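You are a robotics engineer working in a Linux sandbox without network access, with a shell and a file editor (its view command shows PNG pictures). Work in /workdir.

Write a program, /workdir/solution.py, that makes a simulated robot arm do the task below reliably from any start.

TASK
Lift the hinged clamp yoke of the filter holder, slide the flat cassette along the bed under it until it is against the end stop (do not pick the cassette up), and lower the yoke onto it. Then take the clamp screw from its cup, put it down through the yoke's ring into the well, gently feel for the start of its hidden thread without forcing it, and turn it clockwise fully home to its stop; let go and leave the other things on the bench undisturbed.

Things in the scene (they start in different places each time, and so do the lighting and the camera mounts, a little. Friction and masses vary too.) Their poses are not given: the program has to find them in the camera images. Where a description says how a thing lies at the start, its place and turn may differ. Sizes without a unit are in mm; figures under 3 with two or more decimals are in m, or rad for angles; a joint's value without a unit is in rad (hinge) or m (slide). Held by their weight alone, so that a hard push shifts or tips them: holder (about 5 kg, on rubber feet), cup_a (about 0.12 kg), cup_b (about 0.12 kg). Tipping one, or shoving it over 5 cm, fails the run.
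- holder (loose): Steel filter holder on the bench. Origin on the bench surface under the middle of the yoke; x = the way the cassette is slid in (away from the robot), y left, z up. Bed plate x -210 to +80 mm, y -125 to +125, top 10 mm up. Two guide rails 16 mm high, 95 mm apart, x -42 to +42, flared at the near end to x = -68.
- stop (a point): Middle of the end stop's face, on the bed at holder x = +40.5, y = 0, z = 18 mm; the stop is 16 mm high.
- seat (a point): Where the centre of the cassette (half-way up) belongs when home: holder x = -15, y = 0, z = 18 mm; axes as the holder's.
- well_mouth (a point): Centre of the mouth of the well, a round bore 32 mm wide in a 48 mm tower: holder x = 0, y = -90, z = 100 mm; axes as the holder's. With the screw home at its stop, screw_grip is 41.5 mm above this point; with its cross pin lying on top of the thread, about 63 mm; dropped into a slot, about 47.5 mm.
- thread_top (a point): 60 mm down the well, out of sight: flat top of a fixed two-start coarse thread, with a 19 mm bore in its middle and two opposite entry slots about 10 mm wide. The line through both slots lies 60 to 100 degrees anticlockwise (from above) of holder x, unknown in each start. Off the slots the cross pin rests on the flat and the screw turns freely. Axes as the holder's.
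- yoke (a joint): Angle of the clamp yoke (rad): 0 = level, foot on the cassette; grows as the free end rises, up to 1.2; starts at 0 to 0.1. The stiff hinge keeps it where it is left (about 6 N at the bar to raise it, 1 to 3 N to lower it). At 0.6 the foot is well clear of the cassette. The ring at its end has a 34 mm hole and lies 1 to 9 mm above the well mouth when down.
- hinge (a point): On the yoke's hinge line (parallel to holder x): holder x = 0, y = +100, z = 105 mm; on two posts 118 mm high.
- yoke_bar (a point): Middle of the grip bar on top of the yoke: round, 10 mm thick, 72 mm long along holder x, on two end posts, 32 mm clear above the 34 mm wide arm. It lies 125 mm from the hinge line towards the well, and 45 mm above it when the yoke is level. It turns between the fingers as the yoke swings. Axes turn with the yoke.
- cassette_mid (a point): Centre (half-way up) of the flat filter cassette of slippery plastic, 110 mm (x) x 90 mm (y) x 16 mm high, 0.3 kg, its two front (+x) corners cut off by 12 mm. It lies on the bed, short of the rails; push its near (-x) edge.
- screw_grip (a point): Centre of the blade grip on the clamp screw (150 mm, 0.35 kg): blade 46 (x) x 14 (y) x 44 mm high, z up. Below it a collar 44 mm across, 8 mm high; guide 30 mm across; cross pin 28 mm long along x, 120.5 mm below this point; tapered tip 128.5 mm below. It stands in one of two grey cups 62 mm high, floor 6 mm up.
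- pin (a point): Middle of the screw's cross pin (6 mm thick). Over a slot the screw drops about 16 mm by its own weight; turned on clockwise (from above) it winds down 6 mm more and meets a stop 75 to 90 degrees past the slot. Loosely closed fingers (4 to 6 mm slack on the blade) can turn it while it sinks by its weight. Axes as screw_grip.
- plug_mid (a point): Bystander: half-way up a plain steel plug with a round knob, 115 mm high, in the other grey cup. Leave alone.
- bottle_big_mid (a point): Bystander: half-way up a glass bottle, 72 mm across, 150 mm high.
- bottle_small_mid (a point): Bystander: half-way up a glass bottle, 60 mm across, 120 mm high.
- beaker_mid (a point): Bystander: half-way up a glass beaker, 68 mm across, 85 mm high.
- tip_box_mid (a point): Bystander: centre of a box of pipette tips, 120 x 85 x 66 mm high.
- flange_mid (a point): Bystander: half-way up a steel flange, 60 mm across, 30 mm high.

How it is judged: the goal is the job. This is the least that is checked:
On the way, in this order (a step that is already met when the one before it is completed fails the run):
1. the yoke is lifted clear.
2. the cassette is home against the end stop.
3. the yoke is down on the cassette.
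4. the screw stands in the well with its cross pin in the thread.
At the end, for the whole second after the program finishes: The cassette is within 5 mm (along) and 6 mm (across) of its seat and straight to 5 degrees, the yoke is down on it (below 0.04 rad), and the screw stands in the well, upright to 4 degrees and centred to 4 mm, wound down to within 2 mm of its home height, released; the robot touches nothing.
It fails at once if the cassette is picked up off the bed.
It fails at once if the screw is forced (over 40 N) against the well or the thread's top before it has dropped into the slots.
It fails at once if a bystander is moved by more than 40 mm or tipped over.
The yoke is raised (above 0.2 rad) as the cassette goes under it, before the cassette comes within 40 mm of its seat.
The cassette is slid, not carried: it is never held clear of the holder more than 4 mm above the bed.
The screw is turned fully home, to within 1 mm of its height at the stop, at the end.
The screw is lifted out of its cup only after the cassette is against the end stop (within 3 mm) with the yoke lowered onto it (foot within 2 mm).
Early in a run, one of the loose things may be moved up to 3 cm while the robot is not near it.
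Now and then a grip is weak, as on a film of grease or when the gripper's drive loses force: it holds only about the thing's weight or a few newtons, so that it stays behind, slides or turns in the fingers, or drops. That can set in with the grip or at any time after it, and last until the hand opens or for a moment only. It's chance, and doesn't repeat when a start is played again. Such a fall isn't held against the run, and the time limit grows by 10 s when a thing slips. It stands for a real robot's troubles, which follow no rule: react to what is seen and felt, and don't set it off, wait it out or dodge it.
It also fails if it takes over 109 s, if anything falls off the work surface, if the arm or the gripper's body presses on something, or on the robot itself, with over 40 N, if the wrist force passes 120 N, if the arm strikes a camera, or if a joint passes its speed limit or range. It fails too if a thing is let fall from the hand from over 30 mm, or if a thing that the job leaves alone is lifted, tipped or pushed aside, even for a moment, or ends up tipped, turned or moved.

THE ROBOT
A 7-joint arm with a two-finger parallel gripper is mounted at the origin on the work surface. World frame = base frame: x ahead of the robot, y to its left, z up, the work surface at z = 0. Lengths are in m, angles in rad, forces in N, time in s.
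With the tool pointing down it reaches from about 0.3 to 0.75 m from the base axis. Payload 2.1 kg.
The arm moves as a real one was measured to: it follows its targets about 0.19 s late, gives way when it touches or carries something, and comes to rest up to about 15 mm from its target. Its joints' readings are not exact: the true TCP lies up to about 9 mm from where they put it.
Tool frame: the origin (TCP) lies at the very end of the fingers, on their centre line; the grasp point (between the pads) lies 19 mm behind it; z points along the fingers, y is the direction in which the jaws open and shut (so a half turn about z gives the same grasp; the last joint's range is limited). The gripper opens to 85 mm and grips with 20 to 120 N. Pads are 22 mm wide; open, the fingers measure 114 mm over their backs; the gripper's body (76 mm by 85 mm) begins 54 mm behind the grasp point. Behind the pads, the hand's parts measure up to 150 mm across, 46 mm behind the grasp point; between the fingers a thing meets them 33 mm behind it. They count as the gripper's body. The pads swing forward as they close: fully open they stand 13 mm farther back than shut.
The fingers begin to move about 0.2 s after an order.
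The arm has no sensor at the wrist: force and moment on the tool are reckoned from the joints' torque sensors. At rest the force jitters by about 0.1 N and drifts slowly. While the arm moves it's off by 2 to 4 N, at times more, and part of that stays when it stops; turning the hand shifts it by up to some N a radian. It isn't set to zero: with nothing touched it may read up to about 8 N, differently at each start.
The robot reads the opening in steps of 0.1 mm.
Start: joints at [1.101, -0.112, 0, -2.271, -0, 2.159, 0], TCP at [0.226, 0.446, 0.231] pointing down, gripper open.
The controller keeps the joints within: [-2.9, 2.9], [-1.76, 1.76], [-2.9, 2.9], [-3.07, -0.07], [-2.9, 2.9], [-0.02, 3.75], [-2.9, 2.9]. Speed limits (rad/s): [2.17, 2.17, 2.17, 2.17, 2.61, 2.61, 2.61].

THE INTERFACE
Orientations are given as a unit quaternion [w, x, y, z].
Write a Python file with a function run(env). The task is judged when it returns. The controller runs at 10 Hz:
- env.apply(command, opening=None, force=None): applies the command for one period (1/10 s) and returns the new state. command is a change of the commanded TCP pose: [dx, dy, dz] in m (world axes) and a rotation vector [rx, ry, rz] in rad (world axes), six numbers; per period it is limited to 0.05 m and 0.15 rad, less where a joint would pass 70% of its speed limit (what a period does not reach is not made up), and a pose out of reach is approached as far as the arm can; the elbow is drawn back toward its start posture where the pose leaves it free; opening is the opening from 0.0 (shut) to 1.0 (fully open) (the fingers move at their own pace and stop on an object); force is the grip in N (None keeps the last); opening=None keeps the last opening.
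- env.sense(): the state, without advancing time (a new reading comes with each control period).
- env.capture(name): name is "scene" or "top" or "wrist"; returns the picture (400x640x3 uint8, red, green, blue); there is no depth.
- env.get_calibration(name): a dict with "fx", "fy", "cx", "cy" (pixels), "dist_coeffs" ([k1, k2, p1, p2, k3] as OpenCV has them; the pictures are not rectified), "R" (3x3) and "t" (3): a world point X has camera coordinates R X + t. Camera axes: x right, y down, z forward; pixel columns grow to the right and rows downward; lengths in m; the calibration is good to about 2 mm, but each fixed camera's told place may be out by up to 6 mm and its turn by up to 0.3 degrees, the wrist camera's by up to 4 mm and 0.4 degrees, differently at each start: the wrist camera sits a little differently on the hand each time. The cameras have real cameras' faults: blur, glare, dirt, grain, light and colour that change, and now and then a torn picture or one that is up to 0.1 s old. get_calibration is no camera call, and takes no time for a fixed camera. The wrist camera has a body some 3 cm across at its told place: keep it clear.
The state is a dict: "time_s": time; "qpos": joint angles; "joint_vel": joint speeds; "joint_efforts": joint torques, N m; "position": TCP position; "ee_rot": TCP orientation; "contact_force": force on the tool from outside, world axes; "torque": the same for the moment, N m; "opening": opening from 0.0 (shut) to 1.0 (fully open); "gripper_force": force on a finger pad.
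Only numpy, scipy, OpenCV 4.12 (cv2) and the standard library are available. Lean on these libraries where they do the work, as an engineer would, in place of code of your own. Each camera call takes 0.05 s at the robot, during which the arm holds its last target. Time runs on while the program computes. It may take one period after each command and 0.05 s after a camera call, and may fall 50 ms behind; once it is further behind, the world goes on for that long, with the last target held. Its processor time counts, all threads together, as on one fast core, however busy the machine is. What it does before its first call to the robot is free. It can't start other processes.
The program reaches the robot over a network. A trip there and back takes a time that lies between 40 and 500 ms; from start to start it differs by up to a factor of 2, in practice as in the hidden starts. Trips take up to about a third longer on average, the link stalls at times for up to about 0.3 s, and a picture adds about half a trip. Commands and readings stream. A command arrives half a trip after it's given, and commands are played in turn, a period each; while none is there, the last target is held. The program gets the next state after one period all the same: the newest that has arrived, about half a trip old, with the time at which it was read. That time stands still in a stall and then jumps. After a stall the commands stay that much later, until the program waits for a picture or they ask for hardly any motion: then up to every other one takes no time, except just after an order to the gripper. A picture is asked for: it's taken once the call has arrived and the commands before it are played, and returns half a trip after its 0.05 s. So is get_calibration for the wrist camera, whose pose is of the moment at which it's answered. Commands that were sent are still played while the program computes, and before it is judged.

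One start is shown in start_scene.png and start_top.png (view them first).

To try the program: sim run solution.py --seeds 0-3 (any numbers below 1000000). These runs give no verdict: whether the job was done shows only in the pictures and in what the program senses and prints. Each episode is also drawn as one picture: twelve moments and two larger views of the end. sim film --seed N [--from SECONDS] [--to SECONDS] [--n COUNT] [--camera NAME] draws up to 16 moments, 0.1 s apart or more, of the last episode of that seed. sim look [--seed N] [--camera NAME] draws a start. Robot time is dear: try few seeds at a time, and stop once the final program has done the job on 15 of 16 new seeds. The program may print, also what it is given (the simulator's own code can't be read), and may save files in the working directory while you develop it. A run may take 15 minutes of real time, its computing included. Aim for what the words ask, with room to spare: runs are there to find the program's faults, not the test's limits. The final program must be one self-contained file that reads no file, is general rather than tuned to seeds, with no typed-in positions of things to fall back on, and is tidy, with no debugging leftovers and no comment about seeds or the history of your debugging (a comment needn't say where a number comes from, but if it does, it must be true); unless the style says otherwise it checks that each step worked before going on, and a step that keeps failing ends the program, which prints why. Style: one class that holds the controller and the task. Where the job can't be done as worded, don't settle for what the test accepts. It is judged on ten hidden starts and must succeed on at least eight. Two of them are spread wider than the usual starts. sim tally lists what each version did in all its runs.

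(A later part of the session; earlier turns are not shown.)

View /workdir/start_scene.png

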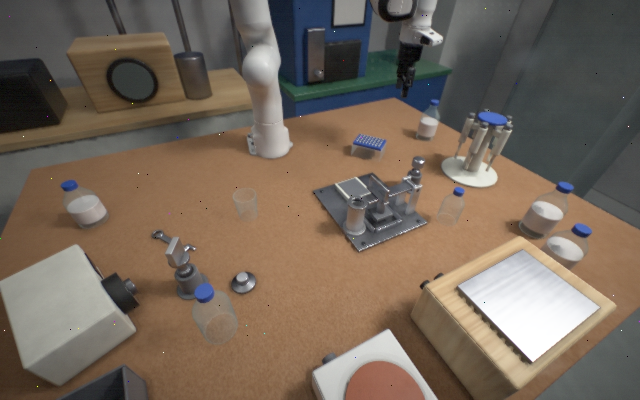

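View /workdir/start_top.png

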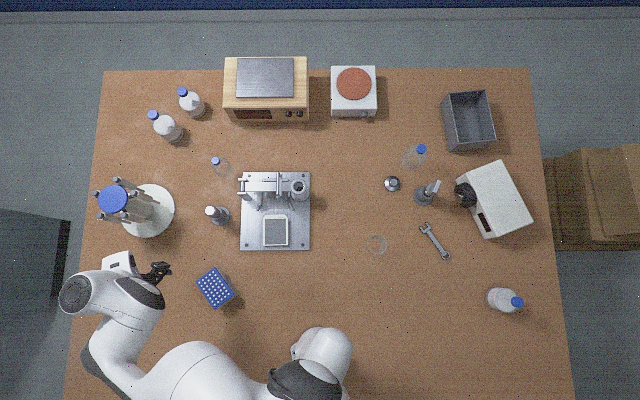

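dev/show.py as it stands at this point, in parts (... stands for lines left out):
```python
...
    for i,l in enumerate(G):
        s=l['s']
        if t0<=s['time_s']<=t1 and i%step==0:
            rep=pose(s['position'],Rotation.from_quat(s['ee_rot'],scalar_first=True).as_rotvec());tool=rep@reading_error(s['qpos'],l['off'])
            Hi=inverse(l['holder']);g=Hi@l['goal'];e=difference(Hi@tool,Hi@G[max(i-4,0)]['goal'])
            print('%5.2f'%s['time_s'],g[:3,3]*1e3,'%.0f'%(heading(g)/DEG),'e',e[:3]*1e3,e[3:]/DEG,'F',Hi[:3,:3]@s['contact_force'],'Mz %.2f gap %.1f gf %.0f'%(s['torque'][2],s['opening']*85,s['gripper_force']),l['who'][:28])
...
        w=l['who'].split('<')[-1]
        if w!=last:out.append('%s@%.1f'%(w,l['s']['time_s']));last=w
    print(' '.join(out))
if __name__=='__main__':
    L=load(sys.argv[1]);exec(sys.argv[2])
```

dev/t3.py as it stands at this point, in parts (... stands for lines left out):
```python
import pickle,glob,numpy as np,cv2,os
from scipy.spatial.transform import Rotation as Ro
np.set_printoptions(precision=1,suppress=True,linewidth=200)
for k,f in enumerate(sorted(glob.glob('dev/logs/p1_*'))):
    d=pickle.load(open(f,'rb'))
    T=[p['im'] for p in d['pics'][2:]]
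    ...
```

```bash
cd /workdir; cat > solution.py <<'E'
"""Load a cassette into a filter holder and clamp it with the screw.

The fixed cameras find things roughly. The wrist camera finds them exactly, by fitting models of
their edges to its pictures. The arm is soft, so the controller feeds its friction and the expected
loads forward and trims away what error is left.
"""
from collections import deque
from functools import lru_cache
from types import SimpleNamespace as Record

import cv2
import numpy as np
from numpy.linalg import inv, norm
from scipy.optimize import least_squares
from scipy.spatial.transform import Rotation

MM = 0.001
DEG = np.pi / 180


# ---------------------------------------------------------------- geometry

def pose(xyz=(0, 0, 0), rotvec=(0, 0, 0)):
    """4x4 transform from a translation and a rotation vector."""
    T = np.eye(4)
    T[:3, :3] = cv2.Rodrigues(np.array(rotvec, float))[0]
    T[:3, 3] = xyz
    return T


def shift(x=0.0, y=0.0, z=0.0):
    return pose((x, y, z))


def turn(x=0.0, y=0.0, z=0.0):
    return pose(rotvec=(x, y, z))


def transform(T, points):
    return np.asarray(points) @ T[:3, :3].T + T[:3, 3]


def heading(T):
    return np.arctan2(T[1, 0], T[0, 0])


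def azimuth(T):
    """Direction in which a pose lies from the robot's base."""
    return np.arctan2(T[1, 3], T[0, 3])


def difference(A, B):
    """Translation and rotation vector, in world axes, that take pose B to pose A."""
    return np.r_[A[:3, 3] - B[:3, 3], Rotation.from_matrix(A[:3, :3] @ B[:3, :3].T).as_rotvec()]


def displaced(T, d):
    """Pose T moved by a translation and a rotation vector in world axes."""
    out = turn(*d[3:]) @ T
    out[:3, 3] = T[:3, 3] + d[:3]
    return out


def ease(u):
    u = np.clip(u, 0, 1)
    return u * u * (3 - 2 * u)


def span(reach, step):
    return np.arange(-reach, reach + step / 2, step)


# ------------------------------------------------ shapes (arguments in mm)

def box(x, y, z):
    lo, hi = np.array([x, y, z]).T * MM
    return Record(round=False, frame=pose((lo + hi) / 2), half=(hi - lo) / 2)


def rod(a, b, radius):
    a, b = np.array(a) * MM, np.array(b) * MM
    frame = pose((a + b) / 2, Rotation.align_vectors([b - a], [[0, 0, 1]])[0].as_rotvec())
    return Record(round=True, frame=frame, half=np.array([radius * MM, radius * MM, norm(b - a) / 2]))


def line(*corners, step=4.0):
    """Points and tangents along a polyline."""
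    rows = []
    for a, b in zip(np.array(corners[:-1], float), np.array(corners[1:], float)):
        n = max(1, round(norm(b - a) / step))
        rows += [np.r_[(a + (b - a) * (i + 0.5) / n) * MM, (b - a) / norm(b - a)] for i in range(n)]
    return np.array(rows)


def rectangle(x, y, z, step=4.0):
    return line(*[(x[i], y[j], z) for i, j in ((0, 0), (1, 0), (1, 1), (0, 1), (0, 0))], step=step)


def circle(x, y, z, radius, step=3.0):
    a = np.linspace(0, 2 * np.pi, round(2 * np.pi * radius / step), endpoint=False)
    c, s = np.cos(a), np.sin(a)
    return np.c_[(x + radius * c) * MM, (y + radius * s) * MM, 0 * a + z * MM, -s, c, 0 * a]


def part(solids, edges=(), outlined=()):
    """A rigid thing: solids that hide, sharp edges that show, and rods whose outline shows."""
    return Record(solids=[*solids, *outlined], edges=np.vstack([np.zeros((0, 6)), *edges]), outlined=outlined)


# ---------------------------------------------------- models of the things

HOLDER = part(
    [box((-210, 80), (-125, 125), (2, 10)), rod((0, -90, 10), (0, -90, 16), 34),
     box((19, 29), (86, 114), (10, 118)), box((-29, -19), (86, 114), (10, 118))],
    [rectangle((-209.5, 79.5), (-124.5, 124.5), 10, 5),
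     circle(0, -90, 16, 34), circle(0, -90, 100, 24), circle(0, -90, 100, 16),
     *[circle(x, y, 11, 6.1) for x in (-190, 65) for y in (-100, 100)],
     *[rectangle((k * 19.2, k * 28.7), (86, 114), 118, 3) for k in (1, -1)],
     *[line((-68, k * 61.5, 26), (-42, k * 47.7, 26), (42, k * 47.7, 26), step=6) for k in (1, -1)],
     *[line((-65, k * 66, 26), (-40, k * 53.2, 26), (42, k * 53.2, 26), step=6) for k in (1, -1)]],
    [rod((0, -90, 16), (0, -90, 100), 24)])
YOKE = part(  # origin on the hinge line
    [box((-17, 17), (-165, -8), (-4, 4.5)), rod((0, -190, -4), (0, -190, 4.3), 27.3),
     box((-42, 42), (-134, -116), (4, 9)), box((-25, 25), (-130, -70), (-79, -75)),
     rod((0, -100, -75), (0, -100, -4), 10), *[rod((x, -125, 9), (x, -125, 45), 5) for x in (-36, 36)]],
    [circle(0, -190, 4.3, 27.3, 2), circle(0, -190, 4.3, 17, 2), rectangle((-41.7, 41.7), (-133.7, -116.3), 9),
     *[line((x, -10, 4.5), (x, -165, 4.5)) for x in (-17, 17)]],
    [rod((-36, -125, 45), (36, -125, 45), 5)])
CASSETTE = part(
    [box((-55, 43), (-45, 45), (-8, 8)), box((43, 55), (-33, 33), (-8, 8))],
    [line(*[(x, y, 8) for x, y in ((-55, -45), (43, -45), (55, -33), (55, 33), (43, 45), (-55, 45), (-55, -45))]),
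     rectangle((-51, 39), (-37, 37), 8)])
CUP = part(
    [rod((0, 0, 0), (0, 0, 5), 36)],
    [circle(0, 0, 5, 36), circle(0, 0, 62, 24.2), circle(0, 0, 62, 17)],
    [rod((0, 0, 5), (0, 0, 62), 24.2)])
PLUG = part([], [circle(0, 0, 120, 19.6)], [rod((0, 0, 95), (0, 0, 120), 19.6)])  # origin under its cup
SCREW = part(  # origin at the centre of the blade
    [box((-23, 23), (-7, 7), (-22, 22)), rod((0, 0, -30), (0, 0, -22), 22), rod((0, 0, -83), (0, 0, -62), 15),
     rod((0, 0, -123), (0, 0, -83), 8.5)],
    [rectangle((-22.5, 22.5), (-6.3, 6.3), 22, 1.2), *[line((-21, y, -22), (21, y, -22), step=3) for y in (-7, 7)],
     circle(0, 0, -22, 22.1, 1.5), circle(0, 0, -30, 22.1, 3), circle(0, 0, -83, 15, 1.5),
     *[line((x, y, -22), (x, y, 22), step=3) for x in (-22.5, 22.5) for y in (-6.9, 6.9)],
     *[line(*[(k * x, y, -120.5) for x, y in ((9, -3), (14.5, -3), (14.5, 3), (9, 3))], step=1.2) for k in (1, -1)]])
FINGERTIPS = part(  # the outline of the open pads' rounded ends, in the tool frame
    [box((-9.8, 9.8), sorted((k * 42.5, k * 50.5)), (-50, -13.4)) for k in (1, -1)],
    [line((9, k * 42.5, -13.4), (-9.8, k * 42.5, -13.4), (-9.8, k * 49.5, -13.4), step=0.5) for k in (1, -1)])


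def pad_setback(gap):
    """How far behind the TCP the fingers end when they are gap apart: they swing on an arc."""
    return 0.0569 - np.sqrt(0.05715 ** 2 - (gap / 2 - 0.0055) ** 2)


@lru_cache(maxsize=None)
def fingers(gap_mm):
    """The fingers, as far as they hide things from the wrist camera."""
    inner, end = gap_mm / 2, -pad_setback(gap_mm * MM) / MM
    return part([box((-width, width), sorted((k * (inner - 0.8), k * (inner + thick))), (end - 70, end - back))
                 for k in (1, -1) for width, thick, back in ((11.5, 9, -1), (14, 16, 9), (19, 26, 30))])


def yoke_pose(angle):
    return pose((0, 0.100, 0.105), (-angle, 0, 0))


def cassette_pose(x, y, yaw):
    return pose((x, y, 0.018), (0, 0, yaw))


BAR = np.array([0, -0.125, 0.045])      # in the yoke's frame
BAR_THICKNESS = 0.010
WELL_MOUTH = shift(0, -0.090, 0.100)    # in the holder's frame
SEAT_X = -0.015
BLADE_THICKNESS = 0.014
SCREW_WEIGHT = 3.4
CUP_FLOOR = 0.006
GRIP_TO_TIP = 0.1285
GRIP_ON_THREAD, GRIP_IN_SLOT, GRIP_HOME = 0.063, 0.0475, 0.0415     # the blade's centre above the well's mouth


# ------------------------------------------------------ edge-based fitting
# A scene is a function from a parameter vector x to a list of (part, pose in the world).

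def project(lens, points):
    """Pixels of points given in camera axes."""
    xy = points[..., :2] / points[..., 2:]
    xy = xy * (1 + lens["dist_coeffs"][0] * (xy ** 2).sum(-1, keepdims=True))
    return xy * (lens["fx"], lens["fy"]) + (lens["cx"], lens["cy"])


def camera_pose(calibration):
    return inv(np.vstack([np.c_[calibration["R"], calibration["t"]], (0, 0, 0, 1)]))


def make_view(picture, lens, camera, fringe=0.0):
    """A picture with its camera's pose and its brightness and colour gradients.

    fringe is the share by which the lens draws red larger, and blue smaller, than green.
    """
    size = picture.shape[1::-1]
    smooth = cv2.GaussianBlur(cv2.medianBlur(picture, 3).astype(np.float32), (0, 0), 0.8)
    red, green, blue = (
        cv2.warpAffine(channel, cv2.getRotationMatrix2D((size[0] / 2, size[1] / 2), 0, scale), size,
                       borderMode=cv2.BORDER_REPLICATE)
        for channel, scale in zip(cv2.split(smooth), (1 - fringe, 1, 1 + fringe)))
    chroma = cv2.GaussianBlur((red - blue) / (red + green + blue + 30), (0, 0), 0.8)
    level = cv2.blur(green, (21, 21)) + 40
    gradient = np.dstack([layer for d in ((1, 0), (0, 1)) for layer in (
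        cv2.Sobel(green, -1, *d, scale=1 / 8) / level, cv2.Sobel(chroma, -1, *d, scale=2 / 8))])
    return Record(size=size, lens=lens, camera=camera, chroma=chroma, gradient=gradient)


def outline(solid, eye):
    """The two lines along which a rod's side is seen edge-on from eye."""
    e = transform(inv(solid.frame), eye)
    radius, _, half = solid.half
    spread = np.arccos(min(1.0, radius / np.hypot(e[0], e[1])))
    a, z = (g.ravel() for g in np.meshgrid(np.arctan2(e[1], e[0]) + np.array([-spread, spread]),
                                           np.arange(-half + 2 * MM, half, 4 * MM)))
    points = transform(solid.frame, np.c_[radius * np.cos(a), radius * np.sin(a), z])
    return np.c_[points, np.tile(solid.frame[:3, 2], (len(a), 1))]


def hidden(points, placed):
    """Which points lie behind one of the placed solids (all in camera axes)."""
    to_solid = inv(np.array([T @ solid.frame for solid, T in placed]))
    half = np.array([solid.half for solid, _ in placed])[:, None] - 0.6 * MM
    is_round = np.array([solid.round for solid, _ in placed])[:, None]
    eye = to_solid[:, None, :3, 3]
    ray = points @ to_solid[:, :3, :3].transpose(0, 2, 1) + 1e-12
    t0, t1 = (-half - eye) / ray, (half - eye) / ray
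    enter, leave = np.minimum(t0, t1).max(2), np.maximum(t0, t1).min(2)
    a = (ray[..., :2] ** 2).sum(2)
    b = (ray[..., :2] * eye[..., :2]).sum(2)
    root = np.sqrt(np.maximum(b * b - a * ((eye[..., :2] ** 2).sum(2) - half[..., 0] ** 2), 0))
    enter = np.where(is_round, np.maximum(enter, (-b - root) / a), enter)
    leave = np.where(is_round, np.minimum(leave, (-b + root) / a), leave)
    return ((enter < leave) & (enter < 1) & (leave > 0)).any(0)


def visible_edges(view, scene, x, parts):
    """The edge points of the chosen parts that the view can see.

    For each: its pixel, its normal in the picture, how it moves along that normal with x, and its part's index.
    """
    to_camera = inv(view.camera)
    things, poses = zip(*[(thing, to_camera @ T) for thing, T in scene(x)])
    edges = {i: np.vstack([things[i].edges] + [outline(s, inv(poses[i])[:3, 3]) for s in things[i].outlined])
             for i in parts}

    def in_camera(transforms, along=0.0):
        return np.vstack([transform(transforms[i], e[:, :3] + along * e[:, 3:]) for i, e in edges.items()])

    points = in_camera(poses)
    pixels = project(view.lens, points)
    tangents = project(view.lens, in_camera(poses, MM)) - pixels
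    normals = tangents[:, ::-1] * (1, -1) / norm(tangents, axis=1, keepdims=True)
    nudged = [project(view.lens, in_camera([to_camera @ T for _, T in scene(x + dx)])) for dx in 1e-5 * np.eye(len(x))]
    slopes = ((np.array(nudged) - pixels) * normals).sum(2).T / 1e-5
    owners = np.repeat(list(edges), [len(e) for e in edges.values()])
    seen = (points[:, 2] > 0.05) & (pixels > 4).all(1) & (pixels < np.subtract(view.size, 5)).all(1)
    seen[seen] = ~hidden(points[seen], [(s, T) for thing, T in zip(things, poses) for s in thing.solids])
    return Record(pixels=pixels[seen], normals=normals[seen], slopes=slopes[seen], owners=owners[seen])


def contrast(view, pixels, normals, reach):
    """Contrast across each edge at offsets -reach..reach pixels along its normal."""
    across = pixels[:, None] + np.arange(-reach, reach + 1)[None, :, None] * normals[:, None]
    tangents = normals[:, None, ::-1] * (1, -1)
    g = sum(cv2.remap(view.gradient, (across + along * tangents).astype(np.float32), None, cv2.INTER_LINEAR)
            for along in (-3, -1, 1, 3)) / 4
    return norm(g[..., :2] * normals[:, None, :1] + g[..., 2:] * normals[:, None, 1:], axis=2)


def edginess(strength):
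    return strength ** 2 / (strength ** 2 + 0.018 ** 2)


def search(view, scene, x, spans, parts):
    """Best x on a grid, and its score; spans maps a parameter's index to the offsets to try."""
    e = visible_edges(view, scene, x, parts)
    if len(e.pixels) < 10:
        return x, 0.0
    keep = slice(None, None, 1 + len(e.pixels) // 300)
    grid = np.stack([g.ravel() for g in np.meshgrid(*spans.values())], 1)
    moves = e.slopes[keep][:, list(spans)].astype(np.float32) @ grid.T.astype(np.float32)
    reach = int(abs(moves).max()) + 10
    profile = edginess(contrast(view, e.pixels[keep], e.normals[keep], reach)).astype(np.float32)
    profile = cv2.blur(cv2.dilate(profile, np.ones((1, 3))), (3, 1)) - 0.7 * cv2.blur(profile, (21, 1))
    scores = np.take_along_axis(profile, (moves + (reach + 0.5)).astype(np.int32), 1).mean(0)
    found = np.array(x, float)
    found[list(spans)] += grid[scores.argmax()]
    return found, scores.max()


def best(results):
    return max(results, key=lambda result: result[1])


def refine(view, scene, x, spread, parts, blurs=(2.5, 1.6, 1.2)):
    """Fit the chosen parts to the view's edges; spread is how far each parameter may plausibly be off.

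    Every model point is drawn to the contrast peaks along its normal, weighted by a Gaussian that
    narrows from pass to pass. Returns x and the share of each chosen part's edges that was found.
    """
    x, start = np.array(x, float), np.array(x, float)
    prior = np.diag(np.asarray(spread, float) ** -2)
    for blur in blurs:
        e = visible_edges(view, scene, x, parts)
        if len(e.pixels) == 0:
            return start, np.zeros(len(parts))
        reach = int(3 * blur) + 3
        strength = contrast(view, e.pixels, e.normals, reach)
        left, mid, right = strength[:, :-2], strength[:, 1:-1], strength[:, 2:]
        peak = edginess(mid) * (mid > left) * (mid >= right)
        where = np.arange(1 - reach, reach) + (right - left) / np.maximum(4 * mid - 2 * left - 2 * right, 1e-6)
        J, dx = e.slopes, np.zeros(len(x))
        for _ in range(8):
            w = peak * np.exp(-0.5 * ((where - (J @ dx)[:, None]) / blur) ** 2)
            w = w / (w.sum(1, keepdims=True) + 0.3) / (4 * blur ** 2)
            dx = np.linalg.solve(J.T @ (w.sum(1)[:, None] * J) + prior, J.T @ (w * where).sum(1) + prior @ (start - x))
        x += dx
    hit = (peak * (abs(where - (J @ dx)[:, None]) < 1.25 * blur)).max(1)
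    return x, np.array([hit[e.owners == i].sum() / ((e.owners == i).sum() + 5) for i in parts])


# ------------------------------------- rough search with the fixed cameras

CELL = 0.004
BENCH_X, BENCH_Y = np.meshgrid(np.arange(0.1, 0.92, CELL), np.arange(-0.66, 0.66, CELL), indexing="ij")


def grey_map(view, height):
    """How grey (1) rather than bench-coloured (0) the view is, on a grid at this height above the bench."""
    small = cv2.resize(view.chroma, None, fx=1 / 8, fy=1 / 8, interpolation=cv2.INTER_AREA)
    small = cv2.morphologyEx(small, cv2.MORPH_CLOSE, cv2.getStructuringElement(cv2.MORPH_ELLIPSE, (13, 13)))
    bench = np.maximum(cv2.resize(cv2.GaussianBlur(small, (0, 0), 1.0), view.size), 0.03)
    grey = np.clip((0.85 - view.chroma / bench) / 0.55, 0, 1)
    grid = transform(inv(view.camera), np.dstack([BENCH_X, BENCH_Y, np.full_like(BENCH_X, height)]))
    return cv2.remap(grey, project(view.lens, grid).astype(np.float32), None, cv2.INTER_LINEAR)


def match(grey, *weighted_masks):
    """Weighted sum of the mean greyness under each mask, for every place of the masks."""
    kernel = sum(weight * mask / mask.sum() for weight, mask in weighted_masks)
    return cv2.filter2D(grey, -1, kernel.astype(np.float32), borderType=cv2.BORDER_REPLICATE)


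def spot_holder(top):
    """Pose of the holder, from its bed plate in the top view, and how well that matched."""
    grey = grey_map(top, 0.010)
    x, y = np.mgrid[-55:56, -55:56] * CELL
    in_reach = np.hypot(BENCH_X, BENCH_Y) < 0.72
    found = []
    for yaw in span(44 * DEG, 2 * DEG):
        c, s = np.cos(yaw), np.sin(yaw)
        d = np.maximum(abs(x * c + y * s) - 0.145, abs(y * c - x * s) - 0.125)      # distance outside the plate
        score = in_reach * match(grey, (0.3, d < -0.03), (0.7, abs(d + 0.015) < 0.015), (-1, abs(d - 0.01) < 0.01))
        i = score.argmax()
        found.append((pose((BENCH_X.flat[i], BENCH_Y.flat[i], 0), (0, 0, yaw)) @ shift(0.065), score.flat[i]))
    return best(found)


def spot_cups(top, side):
    """Poses of the cup-like things, turned as a blade in them seems to be; likeliest to hold the screw first."""
    r = np.hypot(*np.mgrid[-15:16, -15:16]) * CELL
    foot = sum(weight * match(grey_map(view, 0.005), (1, r < 0.035), (-1, abs(r - 0.049) < 0.007))
               for weight, view in ((1.0, top), (0.6, side)))
    foot[abs(np.hypot(BENCH_X, BENCH_Y) - 0.53) > 0.25] = 0
    tall = match(grey_map(side, 0.150), (1, r < 0.010))
    nearby = dict.fromkeys((0, 1), span(12 * MM, 2 * MM))

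    def likeness(place, thing, in_cup):
        def scene(x):
            return [(CUP, shift(*x)), (thing, shift(*x) @ in_cup)]

        return sum(search(view, scene, place, nearby, (0, 1))[1] for view in (top, side))

    found = []
    for _ in range(4):
        i = foot.argmax()
        place = np.array([BENCH_X.flat[i], BENCH_Y.flat[i]])
        yaw, as_screw = best((a, likeness(place, SCREW, pose((0, 0, CUP_FLOOR + GRIP_TO_TIP), (0, 0, a))))
                             for a in np.arange(0, 180, 20) * DEG)
        rank = foot.flat[i] + 0.3 * tall.flat[i] + as_screw + 2 * (as_screw - likeness(place, PLUG, np.eye(4)))
        found.append((pose((*place, 0), (0, 0, yaw)), rank))
        foot[np.hypot(BENCH_X - place[0], BENCH_Y - place[1]) < 0.06] = 0
    return [cup for cup, _ in sorted(found, key=lambda f: -f[1])]


# ------------------------------------------------------------------ the arm

LINKS = [turn(x=twist) @ shift(a, 0, d) for a, d, twist in (
    (0, 0.333, 0), (0, 0, -np.pi / 2), (0, 0.316, np.pi / 2), (0.0825, 0, np.pi / 2),
    (-0.0825, 0.384, -np.pi / 2), (0, 0, np.pi / 2), (0.088, 0.107, np.pi / 2))]
JOINT_STIFFNESS = np.diag([40.0, 30, 50, 25, 35, 25, 10])
FLANGE_STIFFNESS = np.diag([430.0, 430, 430, 14.5, 14.5, 14.5])
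FRICTION = np.array([0.2, 1.0, 0.2, 0.84, 0.85, 0.76, 0.34])    # N m
TORQUE_BIAS = np.array([0, -0.59, 0, -0.22, 0.09, -0.13, 0])    # N m
USUAL_WRIST_OFFSETS = np.array([1.1, -1.1, 0.3]) * DEG          # by which joints 5 to 7 read low
PERIOD = 0.1
JOINT_STEP_LIMIT = 0.6 * PERIOD * np.array([2.17] * 4 + [2.61] * 3)
LAST_JOINT_REACH = 2.78
LAG = 4                                                         # periods from a command to the reading of it
LOOK_AHEAD = 0.28                                               # s
TRIM_LIMIT = np.array([0.008] * 3 + [0.03] * 3)
FULL_GAP = 0.085
WRIST_LENS_FRINGE = 0.0074
DOWN = turn(x=np.pi)
ALL, NONE, NOT_Z = np.ones(6), np.zeros(6), np.array([1, 1, 0, 1, 1, 1])


def joint_frames(q):
    frames = [np.eye(4)]
    for link, angle in zip(LINKS, q):
        frames.append(frames[-1] @ link @ turn(z=angle))
    return np.array(frames[1:])


def jacobian(frames, point):
    axes = frames[:, :3, 2]
    return np.vstack([np.cross(axes, point - frames[:, :3, 3]).T, axes.T])


# ------------------------------------------------------------------ the job

YOKE_RAISED = 0.80
PUSH_GAP = 0.044                        # two fingers apart keep the cassette straight
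LOOSE_GAP = BLADE_THICKNESS + 0.005
GRASP_DEPTH = 0.015                     # of the TCP below the blade's centre
GRIP_ABOVE_RING = GRIP_TO_TIP + 0.020
ENTRY_ANGLE = 108 * DEG                 # of the pin: just anticlockwise of where the slots can be
STOP_TORQUE = 0.45
FIXED = 1e-6                            # spread of a parameter that is not to be fitted
SEEN = 0.35                             # share of a thing's edges that has to be found
ATTEMPTS = 3


class FilterClampJob:
    """The arm's controller and the task. A step that keeps failing raises RuntimeError."""

    def __init__(self, env):
        self.env = env
        self.wrist_offsets = USUAL_WRIST_OFFSETS
        self.read(env.sense())
        self.sent = self.reported                       # the pose last commanded
        self.goals = deque([self.tool] * (LAG + 3), maxlen=LAG + 3)
        self.trim = np.zeros(6)
        self.load = np.zeros(3)                         # force that the tool is to exert
        self.lens = self.mount = None                   # the wrist camera and its pose in the tool frame
        self.sightings = []                             # of the holder, to estimate the wrist's offsets from
        self.holder = None
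        self.yoke = 0.05
        self.cassette = np.array([-0.135, 0.0, 0.0])    # x, y, yaw on the holder
        self.cups = []
        self.in_hand = None                             # the held screw's pose in the tool frame

    # ---- controller

    @property
    def goal(self):
        return self.goals[-1]

    def read(self, state):
        self.state = state
        self.gap = state["opening"] * FULL_GAP
        frames = joint_frames(state["qpos"])
        self.jacobian = jacobian(frames, state["position"])
        self.velocity = self.jacobian @ state["joint_vel"]
        self.reported = pose(state["position"], Rotation.from_quat(state["ee_rot"], scalar_first=True).as_rotvec())
        self.tool = displaced(self.reported, self.jacobian[:, 4:] @ self.wrist_offsets)
        at_flange = jacobian(frames, frames[-1, :3, 3])
        self.compliance = self.jacobian @ inv(JOINT_STIFFNESS + at_flange.T @ FLANGE_STIFFNESS @ at_flange)

    def tick(self, goal, servo=ALL, **gripper):
        """One period towards goal. Errors are corrected only along the world axes marked in servo."""
        step = difference(goal, self.goal)
        recent = difference(goal, self.goals[0]) * servo
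        excess_speed = self.velocity - difference(self.goals[-LAG - 1], self.goals[-LAG - 2]) / PERIOD
        error = (difference(self.goals[-LAG], self.tool) - LOOK_AHEAD * excess_speed) * servo
        self.goals.append(goal)
        if norm(recent[:3]) > 0.012 or norm(recent[3:5]) > 0.03:    # too fast to tell an error from the lag
            error[:] = 0
            self.trim *= 1 - 0.05 * servo
        elif abs(recent[5]) > 0.03:
            error[5] = 0
        self.trim = np.clip(self.trim + 0.07 * np.clip(error, -TRIM_LIMIT / 4, TRIM_LIMIT / 4), -TRIM_LIMIT, TRIM_LIMIT)

        to_joints = np.linalg.pinv(self.jacobian)
        directions = np.clip(to_joints @ (step / 0.0005 + error / 0.0015), -1, 1)
        torque = TORQUE_BIAS + 0.85 * FRICTION * directions + self.jacobian[:3].T @ self.load
        target = displaced(goal @ inv(self.tool) @ self.reported, self.compliance @ torque + self.trim)
        command = difference(target, self.sent)
        command /= max(1, norm(command[:3]) / 0.048, norm(command[3:]) / 0.145,
                       *abs(to_joints @ command) / JOINT_STEP_LIMIT)
        self.sent = displaced(self.sent, command)
        self.read(self.env.apply(command, **gripper))

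    def move(self, *waypoints, speed=0.3, servo=ALL, until=None):
        """Pass through the waypoints with rounded corners. Returns True if until() cut the move short."""
        start, legs, begin = self.goal, [], 0.0
        last_joint = self.state["qpos"][6]
        for a, b in zip((start, *waypoints), waypoints):
            d = difference(b, a)
            swing = azimuth(b) - azimuth(a)
            if abs(last_joint + swing - d[5]) > np.pi:      # the last joint has to go the long way round
                d[3:] *= 1 - 2 * np.pi / norm(d[3:])
            last_joint += swing - d[5]
            angle = max(norm(d[3:]), abs(swing - d[5]))
            duration = max(1.5 * norm(d[:3]) / speed, 1.5 * angle / 1.3, np.sqrt(5 * norm(d[:3])), 2 * PERIOD)
            legs.append((d, begin, duration))
            begin += 0.7 * duration
        for t in np.arange(PERIOD, max(begin + duration for _, begin, duration in legs) + PERIOD, PERIOD):
            goal = start
            for d, begin, duration in legs:
                goal = displaced(goal, d * ease((t - begin) / duration))
            self.tick(goal, servo)
            if until and until():
                return True
        return False

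    def hold(self, seconds, servo=NONE):
        for _ in range(round(seconds / PERIOD)):
            self.tick(self.goal, servo)

    def speed(self):
        return norm(self.velocity * (1, 1, 1, 0.2, 0.2, 0.1))

    def come_to_rest(self):
        quiet = 0
        for n in range(20):
            self.tick(self.goal, NONE)
            quiet = quiet + 1 if self.speed() < 0.005 else 0
            if n >= LAG - 1 and quiet >= 2:
                return

    def settle(self, tolerance, timeout, lever=0.0):
        """Servo until the point that lies lever beyond the TCP rests within tolerance of its goal."""
        for n in range(round(timeout / PERIOD)):
            self.tick(self.goal)
            error = norm(difference(self.goal @ shift(z=lever), self.tool @ shift(z=lever))[:3])
            if n >= LAG - 1 and self.speed() < 0.006 and error < tolerance:
                return

    def order_gap(self, gap, force=None):
        self.tick(self.goal, NONE, opening=gap / FULL_GAP, force=force)

    def set_gap(self, gap, force=None):
        """Order the fingers to a gap and wait until they reach it or are stopped."""
        self.order_gap(gap, force)
        start = self.gap
        for n in range(20):
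            last, read_at = self.gap, self.state["time_s"]
            self.tick(self.goal, NONE)
            stopped = self.state["time_s"] > read_at + PERIOD / 2 and abs(self.gap - last) < 0.3 * MM
            if abs(self.gap - gap) < 0.7 * MM or (stopped and (abs(self.gap - start) > MM or n > 9)):
                return

    def holds(self, thickness):
        return abs(self.gap - thickness) < 3 * MM

    # ---- seeing

    def fixed_view(self, name):
        lens = self.env.get_calibration(name)
        return make_view(self.env.capture(name), lens, camera_pose(lens))

    def wrist_view(self):
        self.come_to_rest()
        picture = self.env.capture("wrist")
        self.read(self.env.sense())
        return make_view(picture, self.lens, self.tool @ self.mount, WRIST_LENS_FRINGE)

    def hand(self):
        return fingers(round(self.gap / MM)), self.tool

    def calibrate_wrist_camera(self):
        """Correct the camera's told place on the hand by where it sees the open fingertips."""
        def scene(x):
            return [(FINGERTIPS, self.tool @ pose(x[:3], x[3:]))]

        self.lens = self.env.get_calibration("wrist")
        self.mount = inv(self.reported) @ camera_pose(self.lens)
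        grid = {0: span(8 * MM, MM / 2), 1: span(8 * MM, MM / 2), 2: span(8 * MM, MM)}
        for _ in range(ATTEMPTS):
            view = self.wrist_view()
            x, _ = search(view, scene, np.zeros(6), grid, (0,))
            x, seen = refine(view, scene, x, [4 * MM] * 3 + [0.2 * DEG] * 3, (0,))
            if seen[0] > 0.55:
                self.mount = inv(pose(x[:3], x[3:])) @ self.mount
                return
        raise RuntimeError("the wrist camera does not see the fingertips")

    def survey(self):
        """Find the holder and the cups with the fixed cameras."""
        for _ in range(ATTEMPTS):
            top = self.fixed_view("top")
            self.holder, score = spot_holder(top)
            if score > 0.5:
                self.cups = spot_cups(top, self.fixed_view("scene"))
                return
        raise RuntimeError("the holder is not in the top camera's picture")

    def look_at_holder(self, reach=7 * MM, yoke_angles=(), cassette_places=(), screw=None, view=None):
        """Update the holder, the yoke and the cassette from a wrist picture, and return the view.

        The holder is sought within reach of its last place, the yoke about each of yoke_angles and the
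        cassette about each x of cassette_places; without these they are taken to lie on it as before.
        screw is the pose of the screw, if that is in the way.
        """
        def scene(x):
            holder = self.holder @ pose(x[:3], x[3:6])
            return [(HOLDER, holder), (YOKE, holder @ yoke_pose(x[6])), (CASSETTE, holder @ cassette_pose(*x[7:])),
                    self.hand(), *([] if screw is None else [(SCREW, screw)])]

        tilt = 0.5 * DEG if len(self.sightings) < 2 else 0.2 * DEG
        needed = [True, len(yoke_angles) > 0, len(cassette_places) > 0]
        for _ in range(ATTEMPTS):
            view = view or self.wrist_view()
            x = np.r_[np.zeros(6), self.yoke, self.cassette]
            spread = [5 * MM, 5 * MM, 5 * MM, tilt, tilt, DEG, FIXED, FIXED, FIXED, FIXED]
            area = span(reach, max(MM, reach / 30))
            x, _ = search(view, scene, x, {0: area, 1: area, 5: span(1.5 * reach, 0.015)}, (0,))
            x, _ = refine(view, scene, x, spread, (0,), (4, 2))
            if len(yoke_angles):
                grid = {6: span(0.06, 0.004), **dict.fromkeys((3, 4), span(2 * tilt, tilt / 2))}
                x, _ = best(search(view, scene, np.r_[x[:6], a, x[7:]], grid, (0, 1)) for a in yoke_angles)
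                spread[6] = 0.03
            if len(cassette_places):
                grid = {7: span(20 * MM, MM), 8: span(18 * MM, MM), 9: span(10.5 * DEG, 1.5 * DEG)}
                x, _ = best(search(view, scene, np.r_[x[:7], place, 0, 0], grid, (2,)) for place in cassette_places)
                spread[7:] = 4 * MM, 4 * MM, 3 * DEG
            x, seen = refine(view, scene, x, spread, (0, 1, 2))
            if seen[0] > 1.4 * SEEN and seen[needed].min() > SEEN:
                self.holder, self.yoke, self.cassette = scene(x)[0][1], x[6], x[7:]
                if screw is None:
                    self.estimate_wrist_offsets(moved=norm(x[:2]) > 8 * MM)
                return view
            reach, view = max(reach, 45 * MM), None
        raise RuntimeError(f"the wrist camera cannot make out the holder, yoke and cassette: {seen.round(2)}")

    def estimate_wrist_offsets(self, moved):
        """Choose the wrist joints' offsets so that the holder is level and in one place in all its pictures."""
        centre = shift(z=0.05)
        if moved:
            self.sightings = []
        self.sightings.append((self.reported, self.jacobian[:, 4:], inv(self.tool) @ self.holder @ centre))

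        def misfit(z):
            level = pose(z[3:6], (0, 0, z[6]))
            errors = [difference(displaced(reported, J @ z[:3]) @ seen, level) for reported, J, seen in self.sightings]
            return np.r_[np.ravel(np.divide(errors, [0.6 * MM] * 3 + [0.3 * DEG] * 3)),
                         (z[:3] - USUAL_WRIST_OFFSETS) / (0.5 * DEG)]

        guess = np.r_[self.wrist_offsets, (self.holder @ centre)[:3, 3], heading(self.holder)]
        self.wrist_offsets = least_squares(misfit, guess, loss="soft_l1", max_nfev=4).x[:3]
        before = self.tool
        self.read(self.state)
        change = self.tool @ inv(before)
        self.goals.extend([change @ goal for goal in self.goals])
        holder = change @ self.holder @ centre
        self.holder = pose(holder[:3, 3], (0, 0, heading(holder))) @ inv(centre)

    def look_at_cup(self, cup, reach, yaws):
        """Poses of the cup within reach of cup and of the screw in it, or None if no screw is seen there."""
        def scene(x, thing=SCREW, height=GRIP_TO_TIP):
            base = cup @ pose(x[:3], (x[6], x[7], 0))
            leaning = base @ pose((0, 0, CUP_FLOOR), (x[3], x[4], 0))
            return [(CUP, base), (thing, leaning @ pose((0, 0, height), (0, 0, x[5]))), self.hand()]

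        area = dict.fromkeys((0, 1), span(reach, 1.2 * MM))
        lean = dict.fromkeys((3, 4), span(3 * DEG, 0.4 * DEG))
        for _ in range(2):
            view = self.wrist_view()
            x, _ = search(view, scene, np.zeros(8), area, (0,))
            x, _ = refine(view, scene, x, [5 * MM, 5 * MM, 2 * MM] + [FIXED] * 5, (0,), (3, 2))
            _, as_plug = search(view, lambda x: scene(x, PLUG, -CUP_FLOOR), x, lean, (1,))
            x, as_screw = best(search(view, scene, np.r_[x[:5], yaw, 0, 0], {**lean, 5: span(8 * DEG, 2 * DEG)}, (1,))
                               for yaw in yaws)
            x, seen = refine(view, scene, x, [5 * MM, 5 * MM, 2 * MM, DEG, DEG, 5 * DEG, 0.2 * DEG, 0.2 * DEG], (0, 1))
            if seen.min() > SEEN and as_screw > 0.8 * as_plug:
                return scene(x)[0][1], scene(x)[1][1]
        return None

    def look_at_held_screw(self, *around):
        """Update where the screw sits in the fingers; returns the view, or None if it is not seen there."""
        def scene(x):
            return [(SCREW, self.tool @ self.in_hand @ pose(x[:3], x[3:])), self.hand(), *around]

        spread = np.array([0.4 * MM, 0.4 * MM, 0.4 * MM, 0.25 * DEG, 0.25 * DEG, 0.5 * DEG])
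        grid = {0: span(3 * MM, MM / 2), 2: span(3 * MM, MM), 4: span(5 * DEG, DEG / 2)}
        for _ in range(2):
            view = self.wrist_view()
            x, seen = refine(view, scene, np.zeros(6), spread, (0,), (3, 2, 2))
            slid, _ = best(search(view, scene, np.r_[0, 0, z, 0, 0, 0], grid, (0,)) for z in np.arange(6, -34, -6) * MM)
            slid, seen_slid = refine(view, scene, slid, spread * (3, 1, 4, 1, 3, 1), (0,), (3, 2, 2))
            if seen_slid[0] > seen[0] + 0.1:
                x, seen = slid, seen_slid
            if seen[0] > SEEN and self.holds(BLADE_THICKNESS):
                self.in_hand = self.in_hand @ pose(x[:3], x[3:])
                return view
        return None

    def look_into_well(self, angle, offsets):
        """From above, the height and angle of the screw in the well (sought at angle + offsets), or None."""
        def scene(x):
            screw = self.holder @ WELL_MOUTH @ pose(x[:3], (x[3], x[4], 0)) @ turn(z=x[5])
            return [(SCREW, screw), (YOKE, self.holder @ yoke_pose(self.yoke)), (HOLDER, self.holder), self.hand()]

        self.move(self.turning_pose(angle, GRIP_ON_THREAD + 0.055) @ shift(-0.005))
        grid = {0: span(2 * MM, MM / 2), 1: span(2 * MM, MM / 2), 2: span(3 * MM, MM), 5: span(10 * DEG, 2 * DEG)}
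        for _ in range(2):
            view = self.look_at_holder(screw=self.in_well(GRIP_HOME, angle))
            x, _ = best(search(view, scene, np.r_[0, 0, z, 0, 0, angle + offset], grid, (0,))
                        for z in np.arange(GRIP_HOME, 0.068, 0.007) for offset in offsets)
            x, seen = refine(view, scene, x, [MM, MM, 3 * MM, 0.7 * DEG, 0.7 * DEG, 5 * DEG], (0,))
            if seen[0] > SEEN:
                return x[2], x[5]
        return None

    # ---- the yoke

    def over_holder(self, x, y, z, lean=0.0):
        """Tool pose at this place on the holder, fingers down, the hand leaning back by lean."""
        return self.holder @ pose((x, y, z), (0, -lean, 0)) @ DOWN

    def at_bar(self, angle, above=0.0):
        return self.over_holder(*transform(yoke_pose(angle), BAR) + (0, 0, above - 0.014))

    def yoke_viewpoint(self):
        _, y, z = transform(yoke_pose(self.yoke), BAR)
        return self.over_holder(-0.025, y - 0.020 * self.yoke, z + 0.058)

    def swing_yoke(self, angle, pull):
        """Take the bar, swing the yoke to angle with a pull along its arc, let go and see where it is."""
        self.move(self.at_bar(self.yoke, 0.035), self.at_bar(self.yoke), speed=0.2)
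        self.settle(3 * MM, 0.8)
        self.set_gap(0, force=30)
        if self.holds(BAR_THICKNESS):
            start, steps = self.yoke, 18
            for n in range(1, steps + 1):
                now = start + (angle - start) * ease(n / steps)
                tangent = np.cross((-1, 0, 0), yoke_pose(now)[:3, :3] @ BAR)
                self.load = self.holder[:3, :3] @ tangent / norm(tangent) * pull * min(1, n / 3)
                self.tick(self.at_bar(now), NONE)
            self.hold(0.5)
            self.load, self.yoke = np.zeros(3), max(angle, 0)
            self.move(self.at_bar(self.yoke), servo=NONE)
        self.set_gap(0.032)
        self.move(self.at_bar(self.yoke, 0.045), self.yoke_viewpoint())
        self.look_at_holder(yoke_angles=np.arange(0, 1.05, 0.11))

    def raise_yoke(self):
        self.order_gap(0.036)
        self.move(self.over_holder(-0.035, -0.020, 0.285), speed=0.4)
        self.look_at_holder(50 * MM, yoke_angles=[0.05], cassette_places=[-0.150, -0.120])
        self.move(self.at_bar(self.yoke, 0.055) @ shift(-0.010))
        self.look_at_holder(45 * MM, yoke_angles=[self.yoke])
        for _ in range(ATTEMPTS):
            self.swing_yoke(YOKE_RAISED, pull=6.0)
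            if self.yoke > 0.65:
                return
        raise RuntimeError(f"the yoke will not stay up: it is at {self.yoke:.2f} rad")

    def lower_yoke(self):
        for _ in range(ATTEMPTS):
            self.swing_yoke(-0.03, pull=-4.0)
            if self.yoke < 0.015:
                return
        raise RuntimeError(f"the yoke will not go down: it is at {self.yoke:.3f} rad")

    # ---- the cassette

    def behind_cassette(self, x, y, yaw, height=0.0):
        """Tool pose that touches the near edge of a cassette at this place.

        The hand leans back from the raised yoke, and forward where the arm is too folded to be upright.
        """
        edge = self.holder @ cassette_pose(x, y, yaw) @ shift(-0.066, 0, height - 0.001 - pad_setback(PUSH_GAP))
        lean = np.interp(x, (-0.125, -0.035), (0, 12 * DEG))
        return edge @ turn(y=-min(lean, (norm(edge[:2, 3]) - 0.325) / 0.28)) @ DOWN

    def push_cassette(self):
        """Push the cassette from where it lies to the end stop, straightening it on the way."""
        x, y, yaw = self.cassette
        start = x - 0.012
        self.move(self.behind_cassette(start, y, yaw / 2, 0.035))
        self.move(self.behind_cassette(start, y, yaw / 2), speed=0.08)
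        self.settle(2 * MM, 1.0)
        steps = max(10, round((SEAT_X - start) / 0.0045))
        for n in range(1, steps + 1):
            now = start + (SEAT_X + 0.002 - start) * (ease(n / steps) + n / steps) / 2
            askew = 1 - ease((now - x) / 0.035)
            self.load = self.holder[:3, 0] * 1.5 * ease((now - x) / 0.01)
            self.tick(self.behind_cassette(now, y * askew, yaw / 2 * askew), NONE)
        self.load = self.holder[:3, 0] * 6.0
        self.hold(0.8)
        self.load, self.cassette = np.zeros(3), np.array([SEAT_X, 0, 0])
        self.move(self.behind_cassette(SEAT_X - 0.020, 0, 0, 0.005), servo=NONE)

    def slide_cassette(self):
        clear_of_yoke = (-0.130, 0, 0.285, 6 * DEG)
        for _ in range(ATTEMPTS):
            self.order_gap(PUSH_GAP)
            x, y, _ = self.cassette
            if x < -0.105:
                self.move(self.over_holder(x - 0.010, y, 0.270), self.over_holder(x - 0.025, y, 0.155))
                self.look_at_holder(cassette_places=[x])
            else:
                self.move(self.over_holder(*clear_of_yoke))
            self.push_cassette()
            self.order_gap(0.032)
            self.move(self.over_holder(*clear_of_yoke), self.yoke_viewpoint())
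            self.look_at_holder(yoke_angles=[self.yoke], cassette_places=[SEAT_X, -0.050, -0.085, -0.120])
            if abs(self.cassette[0] - SEAT_X) < 2 * MM:
                return
        raise RuntimeError(f"the cassette stops {(SEAT_X - self.cassette[0]) / MM:.0f} mm short of the end stop")

    # ---- the screw

    def facing_for_grasp(self, screw):
        """The pose, turned half round if that suits the last joint and the way to the well better."""
        lowest = min(heading(self.holder) - 36 * DEG, azimuth(screw) - 35 * DEG)
        yaw = lowest + (heading(screw) - lowest) % np.pi
        return screw if np.cos(yaw - heading(screw)) > 0 else screw @ turn(z=np.pi)

    def find_screw(self):
        """Look into the cups until one holds the screw; returns the poses of both."""
        self.order_gap(0.045)
        for cup in self.cups[:3]:
            cup = self.facing_for_grasp(cup)
            self.move(shift(z=max(0, 0.225 - self.goal[2, 3])) @ self.goal, cup @ shift(-0.025, 0, 0.240) @ DOWN,
                      speed=0.4)
            found = self.look_at_cup(cup, 48 * MM, np.arange(0, 180, 15) * DEG)
            if found:
                self.cups = [found[0]]
                return found
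        raise RuntimeError("no cup holds the screw")

    def pick_screw(self):
        """Take the screw by its blade and make sure that it comes up with the hand."""
        cup, screw = self.find_screw()
        screw = self.facing_for_grasp(screw)
        for _ in range(ATTEMPTS):
            cup = pose(cup[:3, 3], (0, 0, heading(screw)))
            self.move(cup @ shift(-0.010, 0, 0.185) @ DOWN)
            found = self.look_at_cup(cup, 10 * MM, span(15 * DEG, 15 * DEG))
            if not found:
                raise RuntimeError("the screw is no longer seen in its cup")
            cup, screw = found
            grasp = screw @ shift(z=-GRASP_DEPTH) @ DOWN
            self.move(grasp @ shift(z=-0.045), grasp, speed=0.12)
            self.settle(MM, 1.5)
            self.set_gap(0, force=100)
            if self.holds(BLADE_THICKNESS):
                x, _, depth, _, pitch, _ = difference(inv(self.tool) @ screw, DOWN)
                self.in_hand = pose((x, 0, depth), (0, pitch, 0)) @ DOWN    # the pads square up the rest
                self.load = np.array([0, 0, SCREW_WEIGHT])
                self.move(shift(z=0.020) @ grasp, speed=0.06)
                if self.look_at_held_screw((CUP, cup)) and self.in_hand[2, 3] < depth + 4 * MM:
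                    return
                self.load = np.zeros(3)
                self.move(grasp @ shift(z=depth - self.in_hand[2, 3]), speed=0.06, servo=NONE)
            self.set_gap(0.045)
            self.move(shift(z=0.045) @ self.goal)
        raise RuntimeError("the screw keeps slipping out of the fingers")

    def in_well(self, height, angle):
        """Pose of the screw on the well's axis, its blade's centre this high above the mouth."""
        return self.holder @ WELL_MOUTH @ pose((0, 0, height), (0, 0, angle))

    def turning_pose(self, angle, height=GRIP_ON_THREAD):
        return self.in_well(height - GRASP_DEPTH, angle) @ DOWN

    def farthest_angle(self):
        """The most anticlockwise angle on the holder that the hand can take at the well."""
        return azimuth(self.holder @ WELL_MOUTH) + LAST_JOINT_REACH - heading(self.holder)

    def dropped(self):
        return not self.holds(BLADE_THICKNESS)

    def carry_screw(self, angle):
        """Bring the screw over the other things to just above the ring. Returns whether it is still held."""
        to_tool = inv(self.in_hand)
        above_well = self.in_well(GRIP_TO_TIP + 0.075, angle) @ to_tool
        return not self.move(shift(z=0.050) @ self.goal, shift(z=above_well[2, 3] - self.goal[2, 3]) @ self.goal,
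                             above_well, self.in_well(GRIP_ABOVE_RING, angle) @ to_tool, until=self.dropped)

    def insert_screw(self, angle):
        """Put the screw down the well until its pin lies on the thread. Returns whether it is still held."""
        def blocked():
            return self.state["contact_force"][2] - hanging > 7.0 or self.dropped()

        for _ in range(ATTEMPTS):
            view = self.look_at_held_screw()
            if not view:
                return False
            self.look_at_holder(screw=self.tool @ self.in_hand, view=view)
            to_tool = inv(self.in_hand)
            self.move(self.in_well(GRIP_ABOVE_RING - 0.004, angle) @ to_tool)
            self.settle(MM, 1.5, lever=0.11)
            hanging = self.state["contact_force"][2]
            for height, servo in ((0.100, NOT_Z), (GRIP_ON_THREAD - 0.003, NONE)):
                if self.move(self.in_well(height, angle) @ to_tool, speed=0.05, servo=servo, until=blocked):
                    break
            self.hold(0.5)
            if self.dropped():
                return False
            if (inv(self.holder @ WELL_MOUTH) @ self.tool @ self.in_hand)[2, 3] < GRIP_ON_THREAD + 0.005:
                return True
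            self.move(self.in_well(GRIP_ABOVE_RING, angle) @ to_tool, speed=0.1, servo=NONE)
        raise RuntimeError("the screw does not go down the well")

    def reach_round_blade(self, height, angle):
        """Put the open fingers round the blade of the screw in the well; returns the hand's angle."""
        angle = self.farthest_angle() - (self.farthest_angle() - angle) % np.pi
        height = min(height + 0.006, GRIP_ON_THREAD)
        self.move(self.turning_pose(angle, GRIP_ON_THREAD + 0.055))
        self.move(self.turning_pose(angle, height), speed=0.1)
        return height, angle

    def bring_screw(self):
        """Get the screw from its cup into the well, with the fingers round it; returns their height and angle."""
        for _ in range(ATTEMPTS):
            self.pick_screw()
            angle = min(ENTRY_ANGLE, self.farthest_angle())
            placed = self.carry_screw(angle) and self.insert_screw(angle)
            self.load = np.zeros(3)
            if placed:
                return GRIP_ON_THREAD, angle
            self.set_gap(0.036)
            if norm(difference(self.tool, self.holder @ WELL_MOUTH)[:2]) < 0.05:
                found = self.look_into_well(angle, span(80 * DEG, 20 * DEG))
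                if found:
                    return self.reach_round_blade(*found)
        raise RuntimeError("the screw keeps falling out of the fingers")

    def turn_to_stop(self, height, angle):
        """Turn the screw clockwise with loose fingers, so that it can sink, until it resists.

        Returns the hand's angle and whether the resistance was felt.
        """
        self.set_gap(LOOSE_GAP, force=20)
        self.move(self.turning_pose(angle, height))
        self.settle(MM, 1.0)
        free = self.state["torque"][2]
        while self.state["qpos"][6] < 2.3 and self.gap < LOOSE_GAP + 5 * MM:
            angle -= 2.5 * DEG
            self.tick(self.turning_pose(angle, height))
            if self.state["torque"][2] - free > STOP_TORQUE:
                angle += difference(self.tool, self.goal)[5] - 3 * DEG
                self.tick(self.turning_pose(angle, height), NONE)
                self.hold(0.8)
                return angle, self.state["torque"][2] - free > STOP_TORQUE / 2
        return angle, False

    def wind_screw(self, height, angle):
        """Feel for the slots, wind the screw home, let go and check its height."""
        for attempt in range(ATTEMPTS):
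            if attempt:
                height, angle = self.reach_round_blade(height, angle)
            angle, stopped = self.turn_to_stop(height, angle)
            self.set_gap(0.038)
            self.move(self.turning_pose(angle, GRIP_ON_THREAD + 0.030), speed=0.15)
            found = self.look_into_well(angle + 18 * DEG, span(20 * DEG if stopped else 80 * DEG, 20 * DEG))
            if not found:
                raise RuntimeError("the screw is not seen in the well")
            height, angle = found
            if stopped and height < (GRIP_HOME + GRIP_IN_SLOT) / 2:
                return
        raise RuntimeError(f"the screw stays {(height - GRIP_HOME) / MM:.0f} mm above home, or its stop is not felt")

    def run(self):
        self.calibrate_wrist_camera()
        self.survey()
        self.raise_yoke()
        self.slide_cassette()
        self.lower_yoke()
        self.wind_screw(*self.bring_screw())


def run(env):
    try:
        FilterClampJob(env).run()
        print("Done: the cassette is clamped and the screw is home.")
    except RuntimeError as reason:
        print("Stopped:", reason)
E
python3 - <<'E'
s=open('/workdir/dev/wrap.py').read()
a=s.index('def refine');b=s.index('class _Env')
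s=s[:a]+'''def refine(view,scene,x,spread,parts,*a):
    r=_refine(view,scene,x,spread,parts,*a);who=_sys._getframe(1).f_code.co_name+'<'+_sys._getframe(2).f_code.co_name
    if not a or 'held' in who:
        e=visible_edges(view,scene,r[0],parts)
        _L['fits'].append(dict(t=_t(),pic=len(_L['pics'])-1,who=who,x=r[0],seen=r[1],pix=e.pixels,own=e.owners,cam=view.camera,poses=[T for _,T in scene(r[0])]))
    return r
'''+s[b:]
s=s.replace("'in_hand','screw')","'in_hand','cups','sightings')").replace("st={k:v for","st={k:(list(v) if isinstance(v,list) else v) for")
open('/workdir/dev/wrap.py','w').write(s)
s=open('/workdir/dev/show.py').read()
s=s.replace("tool=rep@reading_error(s['qpos'],l['off'])","tool=displaced(rep,jacobian(joint_frames(s['qpos']),s['position'])[:,4:]@l['off'])").replace("import pickle","inverse=inv;FLANGE_TO_TCP=shift(z=.1734)\nimport pickle")
s=s.replace("if __name__","""def brief(L):
    G=L['log'];F=L['fits'];print(L['res'],'t=%.1f'%G[-1]['s']['time_s'],'holder',G[-1]['holder'][:3,3]*1e3,'%.0f'%(heading(G[-1]['holder'])/DEG),'off',np.round(G[-1]['off']/DEG*100).astype(int),'npics',len(L['pics']))
    print('   holder seen',' '.join('/'.join('%.0f'%(v*100) for v in q['seen']) for q in F if 'at_holder' in q['who'].split('<')[0]))
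    print('   holder dx  ',' '.join('%.1f'%(norm(q['x'][:3])*1e3) for q in F if 'at_holder' in q['who'].split('<')[0]),'| yoke',' '.join('%.3f'%q['x'][6] for q in F if 'swing' in q['who']),'| cass',[np.round(q['x'][7:]*1e3,1).tolist() for q in F if 'slide' in q['who']])
    print('   cup',[np.round(q['seen']*100).astype(int).tolist() for q in F if 'at_cup' in q['who']],'held',['%.0f:%.0f'%(q['seen'][0]*100,q['x'][2]*1e3) for q in F if 'held' in q['who']],'well',[(round(q['x'][2]*1e3,1).item(),round(q['x'][5]/DEG),round(q['seen'][0]*100)) for q in F if q['who'].startswith('look_into')])
    I=[l for l in G if 'insert_screw' in l['who']];W=[l for l in G if 'turn_to_stop' in l['who']]
    if I and W:
        f=np.array([l['s']['contact_force'] for l in I]);m=np.array([l['s']['torque'][2] for l in W])
        print('   insert dF',np.ptp(f,axis=0),'n',len(I),'Mz max %.2f end %.2f'%(m.max(),m[-1]),'hand %.0f'%(heading(inv(W[-1]['holder'])@W[-1]['tool'])/DEG),'q4min %.2f q7 %.2f..%.2f'%(min(l['s']['qpos'][3] for l in G),min(l['s']['qpos'][6] for l in G),max(l['s']['qpos'][6] for l in G)))
def last(n):
    for f in sorted(glob.glob('/workdir/dev/logs/r_*'),key=os.path.getmtime)[-n:]:
        print(f[-15:-4],end=' ');brief(pickle.load(open(f,'rb')))
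if __name__""")
open('/workdir/dev/show.py','w').write(s)
E
cat > dev/t22.py <<'E'
from show import *
# offline: rough search and screw/plug discrimination with the final code
for f in sorted(glob.glob('dev/p0_*'),key=os.path.getmtime):
    d=pickle.load(open(f,'rb'));V=[make_view(d[n],d[n+'_cal'],camera_pose(d[n+'_cal'])) for n in('top','scene')]
    h,s=spot_holder(V[0]);print(h[:2,3]*1e3,round(s,2),[np.round(c[:2,3]*100).astype(int).tolist() for c in spot_cups(*V)])
import solution
class Fake(FilterClampJob):
    def __init__(s,p,off):
        s.wrist_offsets=USUAL_WRIST_OFFSETS;s.read(p['s']);s.p=p;s.mount=pose(-np.array(off)*MM)@inv(s.reported)@camera_pose(p['cal'])
    def wrist_view(s):return make_view(s.p['im'],s.p['cal'],s.tool@s.mount,.0074)
_s=solution.search;_r=solution.refine;log=[]
solution.search=lambda *a:(log.append(_s(*a)),log[-1])[1]
def rf(*a):
    r=_r(*a);log.append((None,r[1]));return r
solution.refine=rf
for k,f in enumerate(sorted(glob.glob('dev/logs/p1_*'))):
    d=pickle.load(open(f,'rb'))
    for p in d['pics'][8:12]:
        log.clear();r=Fake(p,[[2,-2.7,-2.4],[-.4,-1.6,-2.7]][k]).look_at_cup(shift(*d['c'][:2]),48*MM,np.arange(0,180,15)*DEG)
        print(['plug','screw'][k],p['tag'],r is not None,'plug %.2f screw %.2f'%(log[2][1],max(l[1] for l in log[3:15])),log[15][1]*100)
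E
python3 dev/t22.py
```

```text
[556.  -39.3] 0.78 [[37, 22], [47, -37], [16, -62], [59, -44]]
[672.4 -33. ] 0.88 [[57, 28], [16, -62], [46, -36], [56, -41]]
[548.  139.3] 0.85 [[39, -22], [16, -61], [51, -41], [50, 34]]
[581. -44.] 0.88 [[53, 27], [50, -34], [16, -62], [54, -44]]
[620.4  59. ] 0.87 [[60, -30], [16, -62], [49, 37], [56, -40]]
[636.6 133.2] 0.84 [[48, -43], [16, -62], [46, 35], [59, -38]]
[ 613.  -138.3] 0.85 [[45, 41], [48, -34], [67, -4], [57, -40]]
[620.8 143.5] 0.83 [[45, 39], [16, -62], [49, -29], [54, -43]]
[564.6  42.8] 0.89 [[46, 37], [63, -4], [45, -36], [56, -43]]
[620.  -47.3] 0.77 [[36, -39], [45, 26], [46, 8], [55, -40]]
[ 560.4 -101. ] 0.89 [[56, -33], [16, -62], [48, 33], [55, -43]]
[676.6 -77.2] 0.86 [[56, 38], [16, -62], [45, -32], [47, -46]]
plug s0 False plug 0.55 screw 0.27 [72.3 24.7]
plug s1 False plug 0.55 screw 0.25 [72.6 23.2]
plug s2 False plug 0.48 screw 0.27 [75.7 29.9]
plug s3 False plug 0.62 screw 0.19 [83.3 17.7]
screw s0 True plug 0.38 screw 0.55 [79.2 80.5]
screw s1 True plug 0.34 screw 0.56 [77.5 87.8]
screw s2 True plug 0.36 screw 0.55 [76.3 83.7]
screw s3 True plug 0.26 screw 0.57 [87.2 66. ]
```

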